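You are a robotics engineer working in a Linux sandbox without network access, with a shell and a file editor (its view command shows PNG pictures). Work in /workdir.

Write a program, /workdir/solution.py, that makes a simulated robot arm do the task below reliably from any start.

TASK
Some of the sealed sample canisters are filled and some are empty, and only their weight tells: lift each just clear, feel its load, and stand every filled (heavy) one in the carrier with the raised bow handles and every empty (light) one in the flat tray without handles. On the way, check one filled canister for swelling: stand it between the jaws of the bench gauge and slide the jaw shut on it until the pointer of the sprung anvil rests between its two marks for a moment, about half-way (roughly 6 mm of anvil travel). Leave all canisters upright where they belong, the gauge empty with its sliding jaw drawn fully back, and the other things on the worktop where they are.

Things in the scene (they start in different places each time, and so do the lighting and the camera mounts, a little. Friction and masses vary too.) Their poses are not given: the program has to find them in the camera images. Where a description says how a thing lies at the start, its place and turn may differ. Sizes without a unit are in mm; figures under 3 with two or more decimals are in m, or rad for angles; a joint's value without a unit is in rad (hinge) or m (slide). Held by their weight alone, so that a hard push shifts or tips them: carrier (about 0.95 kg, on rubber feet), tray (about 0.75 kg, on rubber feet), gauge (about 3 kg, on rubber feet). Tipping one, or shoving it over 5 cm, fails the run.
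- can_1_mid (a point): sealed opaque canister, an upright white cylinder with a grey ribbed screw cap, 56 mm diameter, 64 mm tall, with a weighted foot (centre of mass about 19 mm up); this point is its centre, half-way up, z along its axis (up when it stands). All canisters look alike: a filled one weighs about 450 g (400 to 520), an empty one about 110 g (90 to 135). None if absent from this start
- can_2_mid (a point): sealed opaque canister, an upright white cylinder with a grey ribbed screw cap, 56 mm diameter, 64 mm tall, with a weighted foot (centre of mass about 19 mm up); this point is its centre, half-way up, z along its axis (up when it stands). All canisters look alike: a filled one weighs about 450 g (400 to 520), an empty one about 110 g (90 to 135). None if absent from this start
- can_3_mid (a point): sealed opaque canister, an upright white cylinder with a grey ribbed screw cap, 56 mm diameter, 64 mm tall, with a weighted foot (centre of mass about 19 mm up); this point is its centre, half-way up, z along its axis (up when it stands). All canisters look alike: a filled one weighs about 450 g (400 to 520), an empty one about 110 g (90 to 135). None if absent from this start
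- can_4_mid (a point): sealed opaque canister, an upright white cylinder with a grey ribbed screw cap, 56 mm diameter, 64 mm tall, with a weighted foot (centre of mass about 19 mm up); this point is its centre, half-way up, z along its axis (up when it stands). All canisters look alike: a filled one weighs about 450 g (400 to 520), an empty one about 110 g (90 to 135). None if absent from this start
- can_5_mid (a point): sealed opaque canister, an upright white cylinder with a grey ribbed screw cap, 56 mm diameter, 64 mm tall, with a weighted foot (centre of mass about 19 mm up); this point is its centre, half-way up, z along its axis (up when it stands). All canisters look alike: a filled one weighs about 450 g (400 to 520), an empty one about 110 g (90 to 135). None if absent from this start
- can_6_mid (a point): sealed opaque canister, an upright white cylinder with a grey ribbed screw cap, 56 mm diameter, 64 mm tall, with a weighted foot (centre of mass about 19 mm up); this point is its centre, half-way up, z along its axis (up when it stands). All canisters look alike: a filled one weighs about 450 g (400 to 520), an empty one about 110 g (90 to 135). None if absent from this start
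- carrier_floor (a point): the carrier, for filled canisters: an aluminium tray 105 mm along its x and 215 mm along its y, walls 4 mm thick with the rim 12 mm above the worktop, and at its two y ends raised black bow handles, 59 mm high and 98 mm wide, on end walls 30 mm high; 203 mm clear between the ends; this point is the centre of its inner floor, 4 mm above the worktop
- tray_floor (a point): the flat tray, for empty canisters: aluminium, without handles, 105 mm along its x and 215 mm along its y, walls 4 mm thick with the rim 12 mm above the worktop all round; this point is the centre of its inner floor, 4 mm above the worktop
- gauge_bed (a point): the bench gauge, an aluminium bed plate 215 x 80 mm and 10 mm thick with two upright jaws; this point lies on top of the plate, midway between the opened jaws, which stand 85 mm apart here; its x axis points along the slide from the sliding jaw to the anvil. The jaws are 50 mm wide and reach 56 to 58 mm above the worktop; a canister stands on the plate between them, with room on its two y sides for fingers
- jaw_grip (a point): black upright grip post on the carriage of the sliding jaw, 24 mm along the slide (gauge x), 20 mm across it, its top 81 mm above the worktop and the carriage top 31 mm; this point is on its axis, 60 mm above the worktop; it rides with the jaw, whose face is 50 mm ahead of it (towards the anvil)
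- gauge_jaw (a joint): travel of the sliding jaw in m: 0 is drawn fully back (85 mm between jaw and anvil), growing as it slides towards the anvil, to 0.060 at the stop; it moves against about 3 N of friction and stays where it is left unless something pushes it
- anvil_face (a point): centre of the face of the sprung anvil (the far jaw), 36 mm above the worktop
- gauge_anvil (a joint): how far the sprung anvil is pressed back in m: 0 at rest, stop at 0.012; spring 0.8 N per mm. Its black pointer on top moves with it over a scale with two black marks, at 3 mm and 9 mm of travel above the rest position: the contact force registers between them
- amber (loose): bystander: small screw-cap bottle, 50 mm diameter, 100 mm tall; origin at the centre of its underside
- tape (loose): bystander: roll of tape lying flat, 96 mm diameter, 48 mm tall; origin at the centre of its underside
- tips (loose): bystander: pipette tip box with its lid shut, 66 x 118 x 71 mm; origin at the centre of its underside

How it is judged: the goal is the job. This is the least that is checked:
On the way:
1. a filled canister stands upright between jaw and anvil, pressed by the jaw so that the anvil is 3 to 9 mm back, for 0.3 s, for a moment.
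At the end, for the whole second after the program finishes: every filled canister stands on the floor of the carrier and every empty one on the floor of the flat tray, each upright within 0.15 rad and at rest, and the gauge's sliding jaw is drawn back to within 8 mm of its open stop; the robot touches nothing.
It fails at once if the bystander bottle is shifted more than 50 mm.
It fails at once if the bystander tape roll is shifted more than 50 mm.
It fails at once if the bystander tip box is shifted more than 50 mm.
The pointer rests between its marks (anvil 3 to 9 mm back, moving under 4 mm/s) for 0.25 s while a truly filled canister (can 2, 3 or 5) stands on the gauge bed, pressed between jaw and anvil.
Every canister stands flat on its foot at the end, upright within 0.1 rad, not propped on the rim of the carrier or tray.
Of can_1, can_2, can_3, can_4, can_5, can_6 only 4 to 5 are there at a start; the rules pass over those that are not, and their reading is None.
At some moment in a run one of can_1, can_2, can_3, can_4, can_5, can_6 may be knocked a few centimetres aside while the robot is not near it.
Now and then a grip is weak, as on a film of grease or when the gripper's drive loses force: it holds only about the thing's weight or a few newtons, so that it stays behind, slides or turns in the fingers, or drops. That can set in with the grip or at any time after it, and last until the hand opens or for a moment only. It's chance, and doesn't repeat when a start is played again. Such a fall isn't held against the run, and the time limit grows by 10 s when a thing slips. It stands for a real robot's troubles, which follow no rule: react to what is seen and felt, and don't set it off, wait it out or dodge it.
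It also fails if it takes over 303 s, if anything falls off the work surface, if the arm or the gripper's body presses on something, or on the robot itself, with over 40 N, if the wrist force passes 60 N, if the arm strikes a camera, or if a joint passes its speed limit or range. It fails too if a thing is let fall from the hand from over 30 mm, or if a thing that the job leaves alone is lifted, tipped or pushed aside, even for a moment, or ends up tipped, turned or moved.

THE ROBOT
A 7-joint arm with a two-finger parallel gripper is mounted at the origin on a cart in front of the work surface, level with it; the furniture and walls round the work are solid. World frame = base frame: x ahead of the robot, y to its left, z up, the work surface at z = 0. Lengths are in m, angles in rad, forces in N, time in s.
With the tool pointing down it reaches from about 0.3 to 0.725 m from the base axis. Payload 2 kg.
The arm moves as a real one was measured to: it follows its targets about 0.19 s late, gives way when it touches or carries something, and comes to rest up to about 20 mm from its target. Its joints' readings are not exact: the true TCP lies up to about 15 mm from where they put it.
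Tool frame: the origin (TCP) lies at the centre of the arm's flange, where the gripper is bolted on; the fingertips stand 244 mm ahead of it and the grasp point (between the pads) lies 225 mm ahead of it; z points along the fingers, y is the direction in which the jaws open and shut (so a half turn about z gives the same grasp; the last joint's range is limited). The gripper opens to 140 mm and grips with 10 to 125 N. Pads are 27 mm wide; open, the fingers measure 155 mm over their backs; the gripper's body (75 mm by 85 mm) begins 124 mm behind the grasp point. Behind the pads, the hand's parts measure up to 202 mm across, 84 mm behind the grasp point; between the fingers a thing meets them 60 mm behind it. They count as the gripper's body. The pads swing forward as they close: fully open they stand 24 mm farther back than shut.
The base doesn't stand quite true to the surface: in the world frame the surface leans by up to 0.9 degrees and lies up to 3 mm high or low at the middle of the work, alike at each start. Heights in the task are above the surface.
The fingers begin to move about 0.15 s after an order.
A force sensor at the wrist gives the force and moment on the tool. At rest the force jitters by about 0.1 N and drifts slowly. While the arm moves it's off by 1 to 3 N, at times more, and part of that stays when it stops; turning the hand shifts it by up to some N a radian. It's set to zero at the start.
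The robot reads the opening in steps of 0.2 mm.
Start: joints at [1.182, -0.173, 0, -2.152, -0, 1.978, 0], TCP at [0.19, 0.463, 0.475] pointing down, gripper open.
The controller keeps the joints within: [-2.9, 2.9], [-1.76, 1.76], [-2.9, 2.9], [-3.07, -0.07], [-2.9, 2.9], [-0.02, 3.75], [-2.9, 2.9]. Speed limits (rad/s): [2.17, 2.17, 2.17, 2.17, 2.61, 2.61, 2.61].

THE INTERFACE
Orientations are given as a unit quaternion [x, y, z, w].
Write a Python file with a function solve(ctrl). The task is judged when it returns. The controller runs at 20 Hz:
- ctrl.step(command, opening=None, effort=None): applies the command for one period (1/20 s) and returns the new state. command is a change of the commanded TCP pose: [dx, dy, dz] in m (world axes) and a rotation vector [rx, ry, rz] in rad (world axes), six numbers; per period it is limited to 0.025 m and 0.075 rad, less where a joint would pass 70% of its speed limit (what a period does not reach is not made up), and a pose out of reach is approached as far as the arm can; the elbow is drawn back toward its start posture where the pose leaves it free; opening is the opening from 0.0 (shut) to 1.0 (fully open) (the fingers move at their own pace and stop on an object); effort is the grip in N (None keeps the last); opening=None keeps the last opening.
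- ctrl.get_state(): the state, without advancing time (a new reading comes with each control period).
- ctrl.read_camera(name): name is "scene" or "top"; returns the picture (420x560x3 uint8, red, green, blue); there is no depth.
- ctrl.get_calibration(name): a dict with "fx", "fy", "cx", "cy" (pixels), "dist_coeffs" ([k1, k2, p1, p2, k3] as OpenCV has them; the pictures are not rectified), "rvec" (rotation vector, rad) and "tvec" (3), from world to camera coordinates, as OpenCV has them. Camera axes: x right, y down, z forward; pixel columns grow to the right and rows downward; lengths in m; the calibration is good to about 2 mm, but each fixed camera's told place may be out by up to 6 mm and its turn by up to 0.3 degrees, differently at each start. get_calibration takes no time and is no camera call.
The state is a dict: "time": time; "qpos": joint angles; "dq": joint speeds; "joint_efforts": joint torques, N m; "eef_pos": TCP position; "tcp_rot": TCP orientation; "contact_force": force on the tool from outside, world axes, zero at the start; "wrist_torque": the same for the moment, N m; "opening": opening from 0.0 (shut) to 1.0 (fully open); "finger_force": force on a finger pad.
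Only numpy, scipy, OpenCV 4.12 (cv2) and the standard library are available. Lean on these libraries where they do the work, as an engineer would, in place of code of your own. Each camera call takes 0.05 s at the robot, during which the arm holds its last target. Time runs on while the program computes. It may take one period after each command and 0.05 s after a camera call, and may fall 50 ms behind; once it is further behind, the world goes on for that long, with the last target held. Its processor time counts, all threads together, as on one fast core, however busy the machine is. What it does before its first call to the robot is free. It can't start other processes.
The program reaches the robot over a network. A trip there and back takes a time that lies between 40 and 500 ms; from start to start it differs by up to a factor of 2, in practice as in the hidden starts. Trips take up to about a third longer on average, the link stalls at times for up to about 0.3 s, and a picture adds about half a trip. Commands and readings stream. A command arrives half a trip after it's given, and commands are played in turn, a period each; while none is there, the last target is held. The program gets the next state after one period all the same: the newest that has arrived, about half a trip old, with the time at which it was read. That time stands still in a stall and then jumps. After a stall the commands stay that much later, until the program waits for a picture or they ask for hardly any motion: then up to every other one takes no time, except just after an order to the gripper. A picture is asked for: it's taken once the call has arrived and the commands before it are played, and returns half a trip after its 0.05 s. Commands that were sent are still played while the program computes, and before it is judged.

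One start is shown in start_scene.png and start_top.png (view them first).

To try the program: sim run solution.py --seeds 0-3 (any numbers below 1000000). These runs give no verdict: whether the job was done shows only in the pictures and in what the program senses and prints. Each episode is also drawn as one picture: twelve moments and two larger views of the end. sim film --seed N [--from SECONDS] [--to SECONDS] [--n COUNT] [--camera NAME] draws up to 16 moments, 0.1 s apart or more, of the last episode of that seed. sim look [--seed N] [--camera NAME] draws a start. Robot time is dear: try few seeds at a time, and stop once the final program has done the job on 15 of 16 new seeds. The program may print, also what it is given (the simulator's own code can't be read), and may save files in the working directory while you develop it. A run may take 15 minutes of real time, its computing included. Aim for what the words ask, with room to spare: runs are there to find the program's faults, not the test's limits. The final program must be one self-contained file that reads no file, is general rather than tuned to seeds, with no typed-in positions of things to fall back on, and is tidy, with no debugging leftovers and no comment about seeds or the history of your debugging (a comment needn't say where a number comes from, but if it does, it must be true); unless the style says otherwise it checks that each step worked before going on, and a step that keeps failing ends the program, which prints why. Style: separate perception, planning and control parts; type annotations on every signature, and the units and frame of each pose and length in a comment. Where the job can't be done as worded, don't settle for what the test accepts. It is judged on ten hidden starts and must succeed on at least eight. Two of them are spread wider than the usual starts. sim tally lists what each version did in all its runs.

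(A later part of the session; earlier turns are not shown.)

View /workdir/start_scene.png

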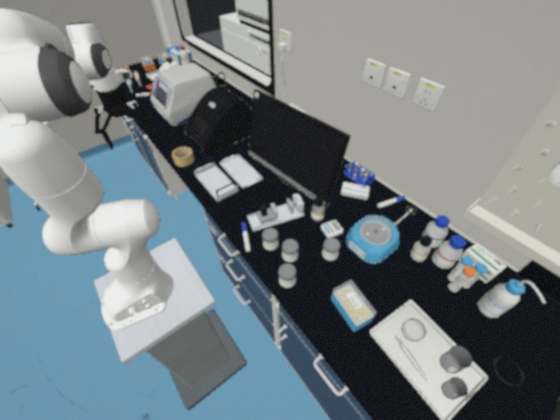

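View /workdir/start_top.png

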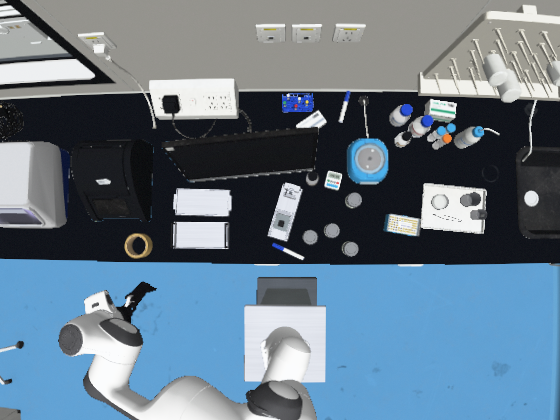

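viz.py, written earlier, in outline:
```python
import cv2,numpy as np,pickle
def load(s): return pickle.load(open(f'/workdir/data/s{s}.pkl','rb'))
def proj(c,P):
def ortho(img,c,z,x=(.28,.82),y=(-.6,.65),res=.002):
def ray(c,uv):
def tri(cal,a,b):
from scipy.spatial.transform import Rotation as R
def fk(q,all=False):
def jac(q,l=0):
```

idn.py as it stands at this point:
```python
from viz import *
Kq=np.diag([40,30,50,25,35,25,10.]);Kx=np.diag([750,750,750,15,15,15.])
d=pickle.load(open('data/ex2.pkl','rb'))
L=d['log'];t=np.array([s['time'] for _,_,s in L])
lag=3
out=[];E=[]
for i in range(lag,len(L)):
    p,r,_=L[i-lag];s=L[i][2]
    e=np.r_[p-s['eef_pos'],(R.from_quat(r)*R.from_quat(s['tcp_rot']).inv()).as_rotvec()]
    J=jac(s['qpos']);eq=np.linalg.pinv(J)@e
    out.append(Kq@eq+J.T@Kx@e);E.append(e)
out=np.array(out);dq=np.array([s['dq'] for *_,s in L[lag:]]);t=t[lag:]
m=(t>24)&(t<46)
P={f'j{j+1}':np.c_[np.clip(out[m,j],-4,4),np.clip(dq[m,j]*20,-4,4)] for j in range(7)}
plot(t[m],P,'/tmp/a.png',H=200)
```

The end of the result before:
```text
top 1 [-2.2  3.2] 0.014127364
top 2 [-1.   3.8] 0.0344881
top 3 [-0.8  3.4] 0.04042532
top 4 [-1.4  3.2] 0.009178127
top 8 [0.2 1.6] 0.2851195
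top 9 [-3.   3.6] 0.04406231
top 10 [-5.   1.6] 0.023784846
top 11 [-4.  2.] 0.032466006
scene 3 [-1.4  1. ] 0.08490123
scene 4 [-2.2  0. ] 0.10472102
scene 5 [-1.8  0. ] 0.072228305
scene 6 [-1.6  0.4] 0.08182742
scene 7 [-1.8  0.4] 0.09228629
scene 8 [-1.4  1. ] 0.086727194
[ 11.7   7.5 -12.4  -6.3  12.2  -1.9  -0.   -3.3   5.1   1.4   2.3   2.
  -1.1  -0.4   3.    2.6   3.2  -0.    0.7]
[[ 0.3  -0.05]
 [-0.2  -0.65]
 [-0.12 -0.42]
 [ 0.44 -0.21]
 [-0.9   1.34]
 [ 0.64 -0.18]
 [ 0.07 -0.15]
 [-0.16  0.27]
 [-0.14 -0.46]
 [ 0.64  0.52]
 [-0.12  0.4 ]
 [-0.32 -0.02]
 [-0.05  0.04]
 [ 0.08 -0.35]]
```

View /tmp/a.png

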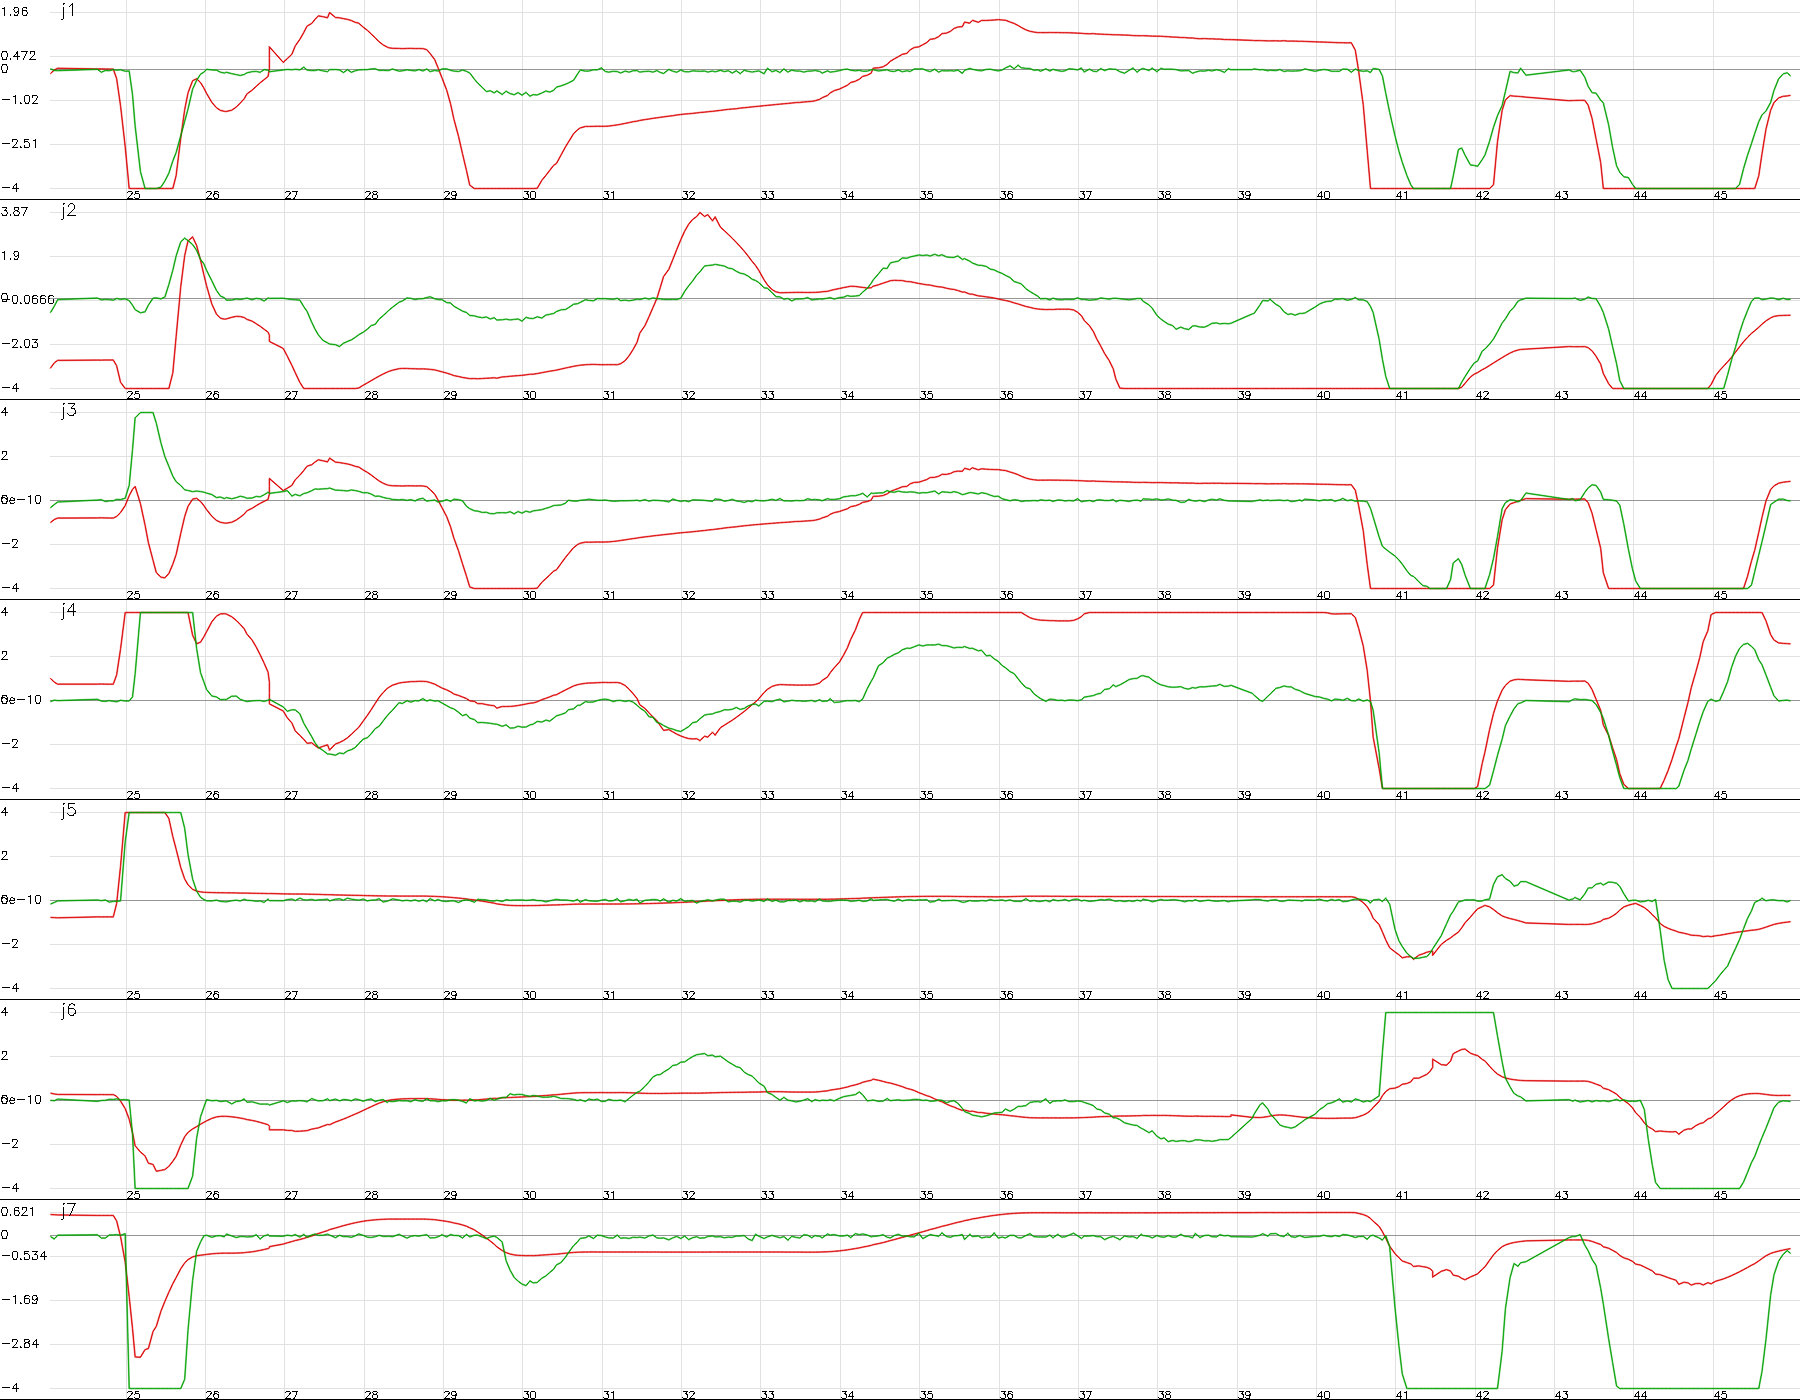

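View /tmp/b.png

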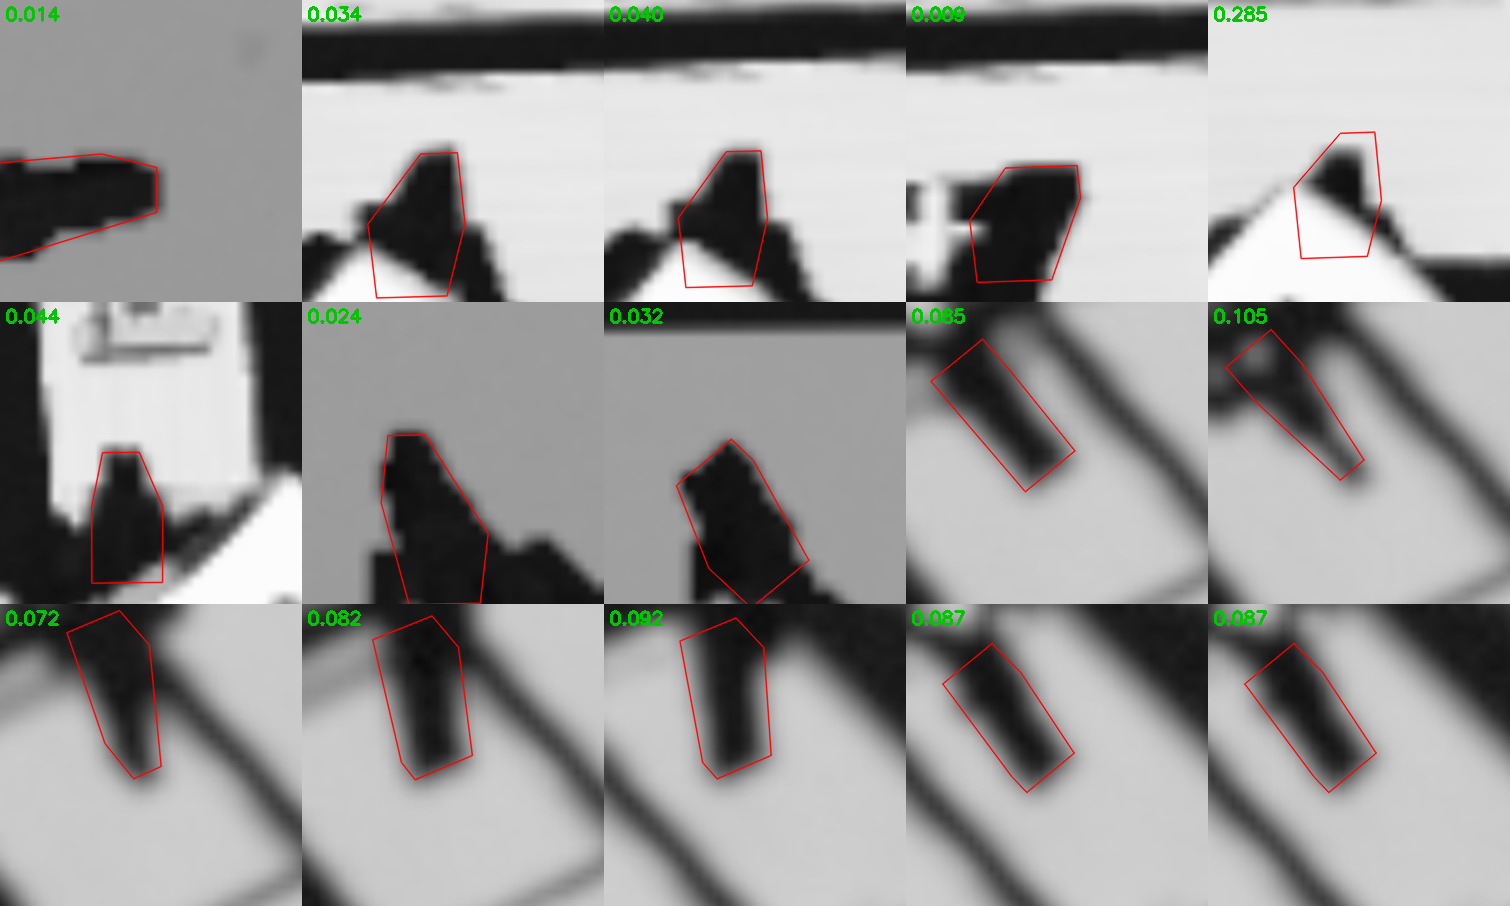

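```bash
cd /workdir; cat > idn.py <<'E'
from viz import *
q0=np.array([1.182,-0.173,0,-2.152,0,1.978,0])
def simik(L,k):
    q=L[0][2]['qpos'].copy();out=[]
    for p,r,_ in L:
        for it in range(3):
            T=fk(q);J=jac(q);Jp=np.linalg.pinv(J)
            e=np.r_[p-T[:3,3],(R.from_quat(r)*R.from_matrix(T[:3,:3]).inv()).as_rotvec()]
            q=q+Jp@e+((np.eye(7)-Jp@J)@(q0-q)*k if it==0 else 0)
        out.append(q)
    return np.array(out)
if __name__=='__main__':
  rows=[]
  for f in('ex1','ex2'):
    L=pickle.load(open(f'data/{f}.pkl','rb'))['log'];q=np.array([s['qpos'] for *_,s in L]);dq=np.array([s['dq'] for *_,s in L])
    best=min((np.abs(simik(L,k)[:-7]-q[7:])[:,[0,2]].mean(),k) for k in(.01,.015,.02,.025,.03,.04,.05));print(best)
    qc=simik(L,best[1]);lag=3
    e=qc[:-lag]-q[lag:];v=dq[lag:];ims=[]
    for j in range(7):
        im=np.full((500,270,3),255,np.uint8)
        for y in range(-5,6):cv2.line(im,(0,250-y*50),(270,250-y*50),(200 if y else 0,)*3)
        cv2.line(im,(135,0),(135,500),(0,0,0))
        for a,b in zip(v[:,j],e[:,j]):cv2.circle(im,(int(135+a*800),int(250-b*5000)),1,(200,0,0),-1)
        ims.append(im)
    rows.append(np.hstack(ims))
  cv2.imwrite('/tmp/a.png',np.vstack(rows))
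E
python3 idn.py
```

View /tmp/a.png

```text
(np.float64(0.7233378405753744), 0.01)
(np.float64(0.3326548021620833), 0.05)
```

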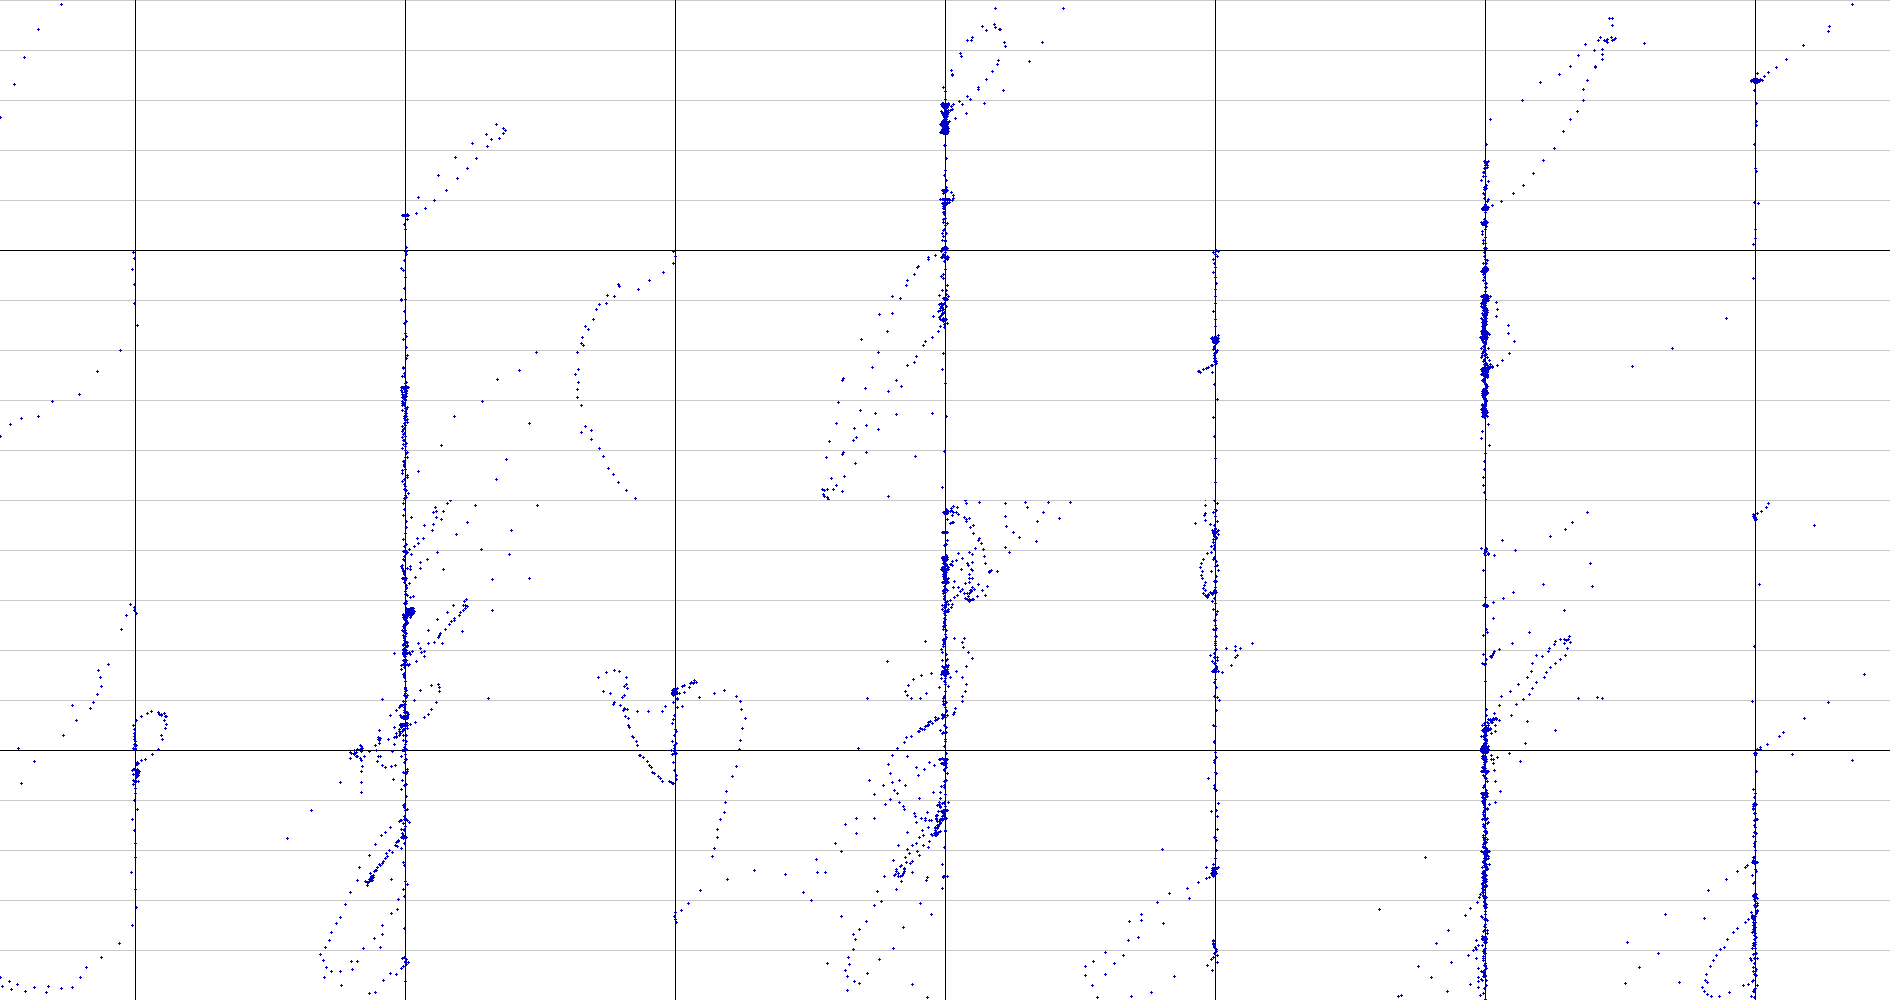

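```bash
cd /workdir; cat > idn.py <<'E'
from viz import *
from scipy.optimize import least_squares
def simik(L,k):
    q=L[0][2]['qpos'].copy();out=[]
    for p,r,_ in L:
        for it in range(3):
            T=fk(q);J=jac(q);Jp=np.linalg.pinv(J)
            e=np.r_[p-T[:3,3],(R.from_quat(r)*R.from_matrix(T[:3,:3]).inv()).as_rotvec()]
            q=q+Jp@e+((np.eye(7)-Jp@J)[:,2]*(-q[2])*k if it==0 else 0)
        out.append(q)
    return np.array(out)
Kq=np.diag([40,30,50,25,35,25,10.]);Kx=np.diag([750,750,750,15,15,15.])
rows=[]
for f in('ex1','ex2'):
    L=pickle.load(open(f'data/{f}.pkl','rb'))['log'];q=np.array([s['qpos'] for *_,s in L]);dq=np.array([s['dq'] for *_,s in L])
    best=min((np.abs(simik(L,k)[:-7]-q[7:])[:,[0,2]].mean(),k) for k in(.02,.03,.04,.05,.06,.08));print(best)
    qc=simik(L,best[1]);lag=4
    e=qc[:-lag]-q[lag:];v=dq[lag:];ims=[]
    Js=np.array([jac(x) for x in q[lag:]])
    tau=np.array([(Kq+J.T@Kx@J)@a-(np.diag([4,6,5,5,3,2,1])+J.T@np.diag([37,37,37,2,2,2])@J)@b for J,a,b in zip(Js,e,v)])
    slow=np.abs(v).max(1)<.12
    for j in range(7):
        im=np.full((500,270,3),255,np.uint8)
        for y in range(-5,6):cv2.line(im,(0,250-y*50),(270,250-y*50),(200 if y else 0,)*3)
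        cv2.line(im,(135,0),(135,500),(0,0,0))
        for a,b in zip(v[slow,j],tau[slow,j]):cv2.circle(im,(int(135+a*1000),int(250-b*50)),1,(200,0,0),-1)
        ims.append(im)
        print(j+1,[np.round(np.percentile(tau[m,j],[25,50,75]),2) if m.any() else None for m in (slow&(v[:,j]>.012),slow&(v[:,j]<-.012))])
    rows.append(np.hstack(ims))
cv2.imwrite('/tmp/a.png',np.vstack(rows))
E
python3 idn.py
```

View /tmp/a.png

```text
(np.float64(0.017406479023773926), 0.03)
1 [None, array([-0.46,  0.35,  0.96])]
2 [array([-0.47, -0.26, -0.14]), array([-2.55, -2.52, -2.5 ])]
3 [array([-1.96, -1.25,  0.37]), array([-2.94, -2.47, -1.9 ])]
4 [array([2.94, 3.07, 3.34]), array([-1.02, -0.46, -0.14])]
5 [array([0.16, 0.16, 0.18]), None]
6 [array([0.79, 0.79, 0.8 ]), None]
7 [array([0.56, 0.6 , 0.62]), array([-0.39, -0.35, -0.33])]
(np.float64(0.033213549083381026), 0.02)
1 [array([2.75, 2.87, 3.18]), array([-2.82, -1.91,  2.15])]
2 [array([-0.42,  0.18,  0.72]), array([-5.22, -3.66, -3.16])]
3 [array([-2.36,  0.7 ,  1.91]), array([-2.44, -2.2 , -1.9 ])]
4 [array([3.83, 4.2 , 4.78]), array([-0.08,  0.37,  0.65])]
5 [array([-1.15,  1.58,  1.76]), array([-1.21, -1.14, -0.87])]
6 [array([0.28, 0.3 , 0.39]), array([-0.72, -0.68, -0.65])]
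7 [array([0.68, 0.72, 0.82]), array([-0.6 , -0.43, -0.4 ])]
```

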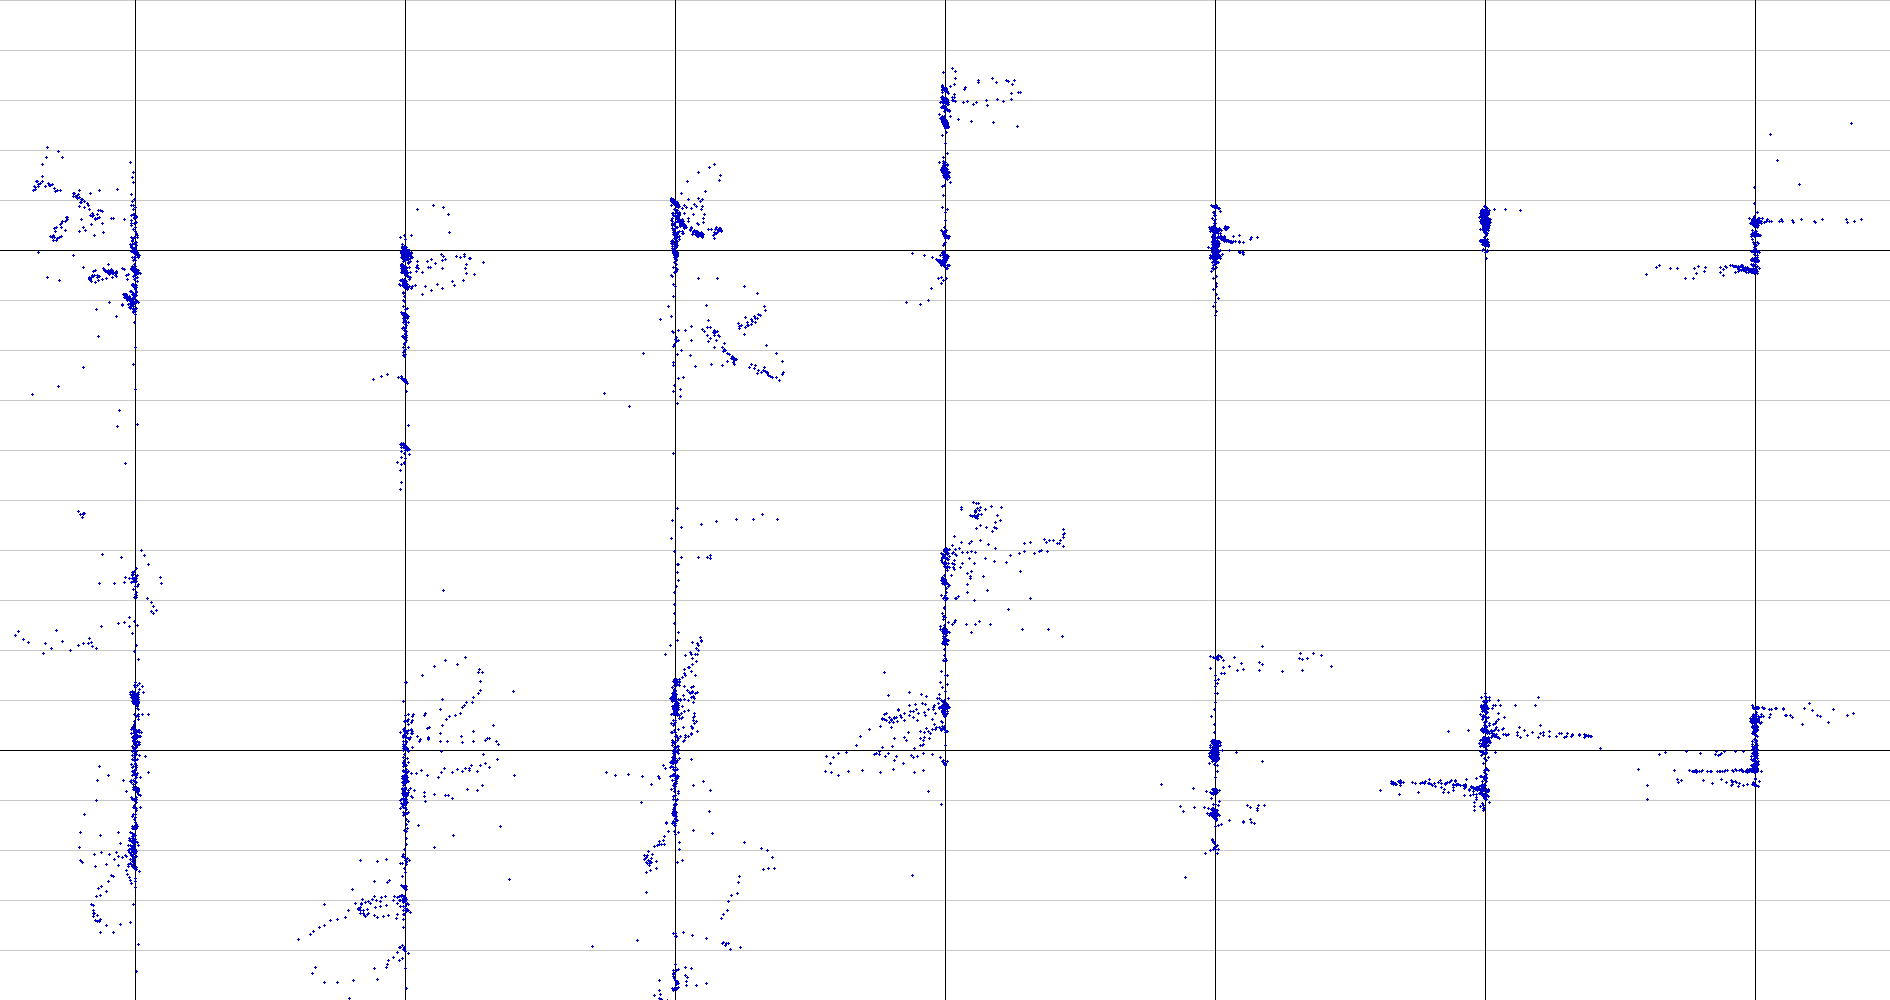

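```bash
cd /workdir; python3 -c "
from viz import *
L=[];C=[]
for s in (0,5,9,13,16,18):
  d=load(s);im=np.mean(d['img']['top'],0).astype(np.uint8)
  L.append(ortho(im,d['cal']['top'],.012,(.32,.70),(.08,.50),.0007))
cv2.imwrite('/tmp/a.png',np.vstack([np.hstack(L[:3]),np.hstack(L[3:])])[...,::-1])
for s in (0,5,15):
  d=load(s);im=np.mean(d['img']['top'],0).astype(np.uint8)
  C.append(np.hstack([ortho(i,d['cal'][n],.064,(.33,.66),(-.56,-.1),.0006) for i,n in((im,'top'),(d['img']['scene'][0],'scene'))]))
cv2.imwrite('/tmp/b.png',np.vstack(C)[...,::-1])
"
```

View /tmp/a.png

View /tmp/b.png

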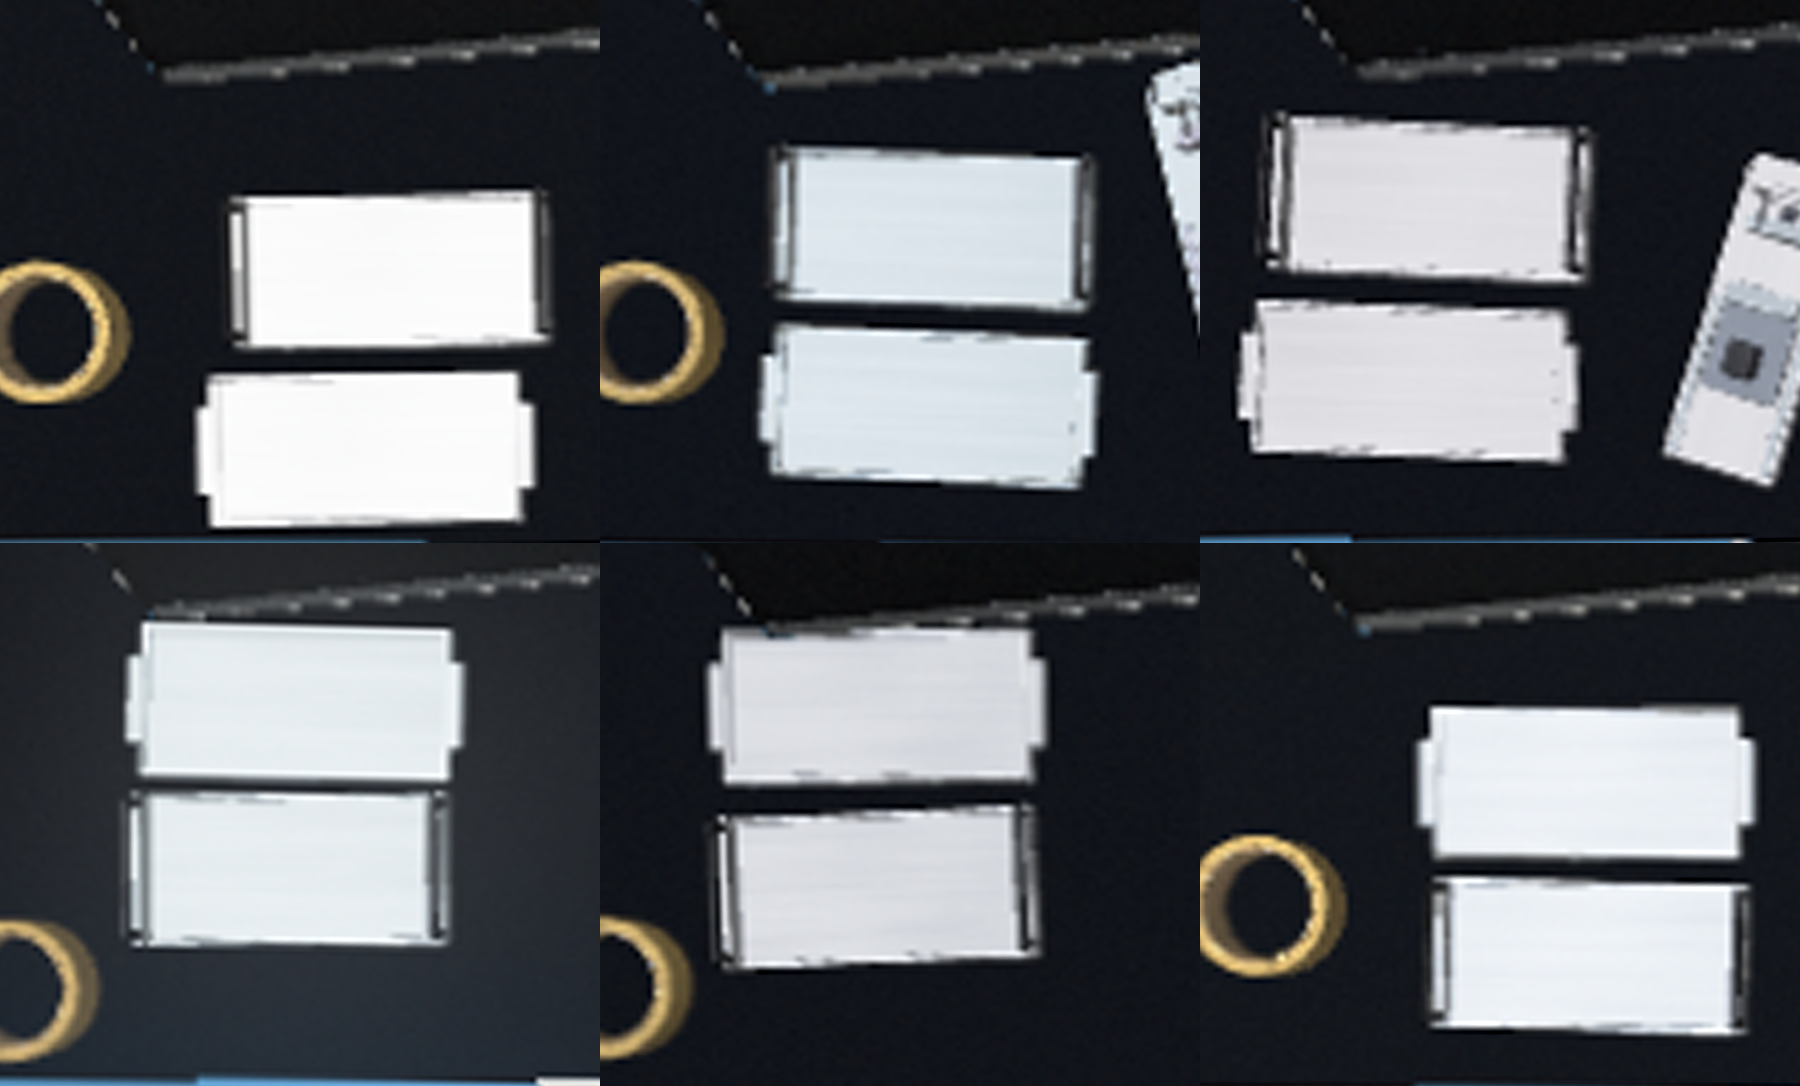

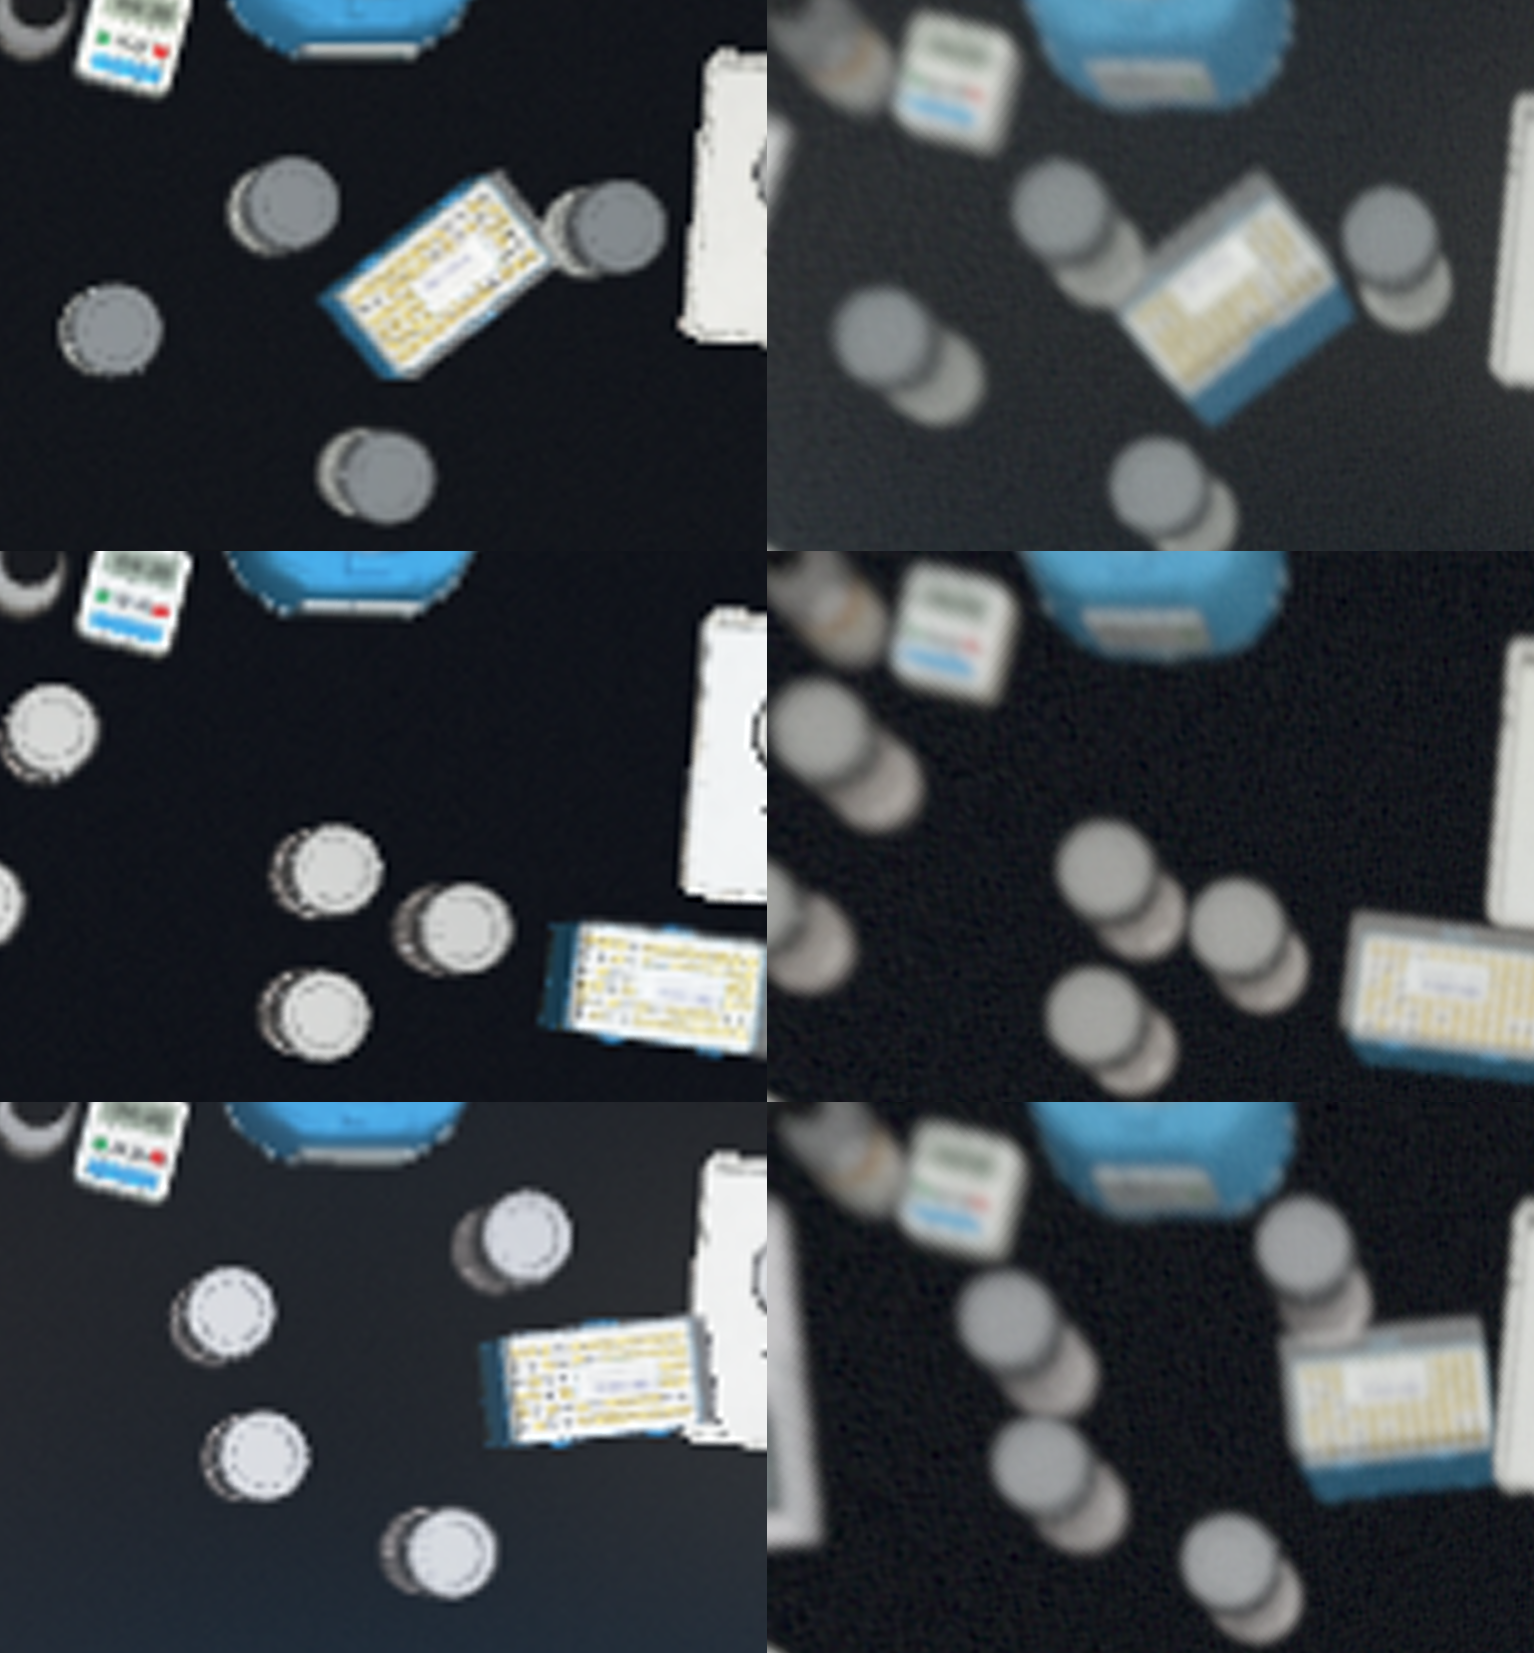

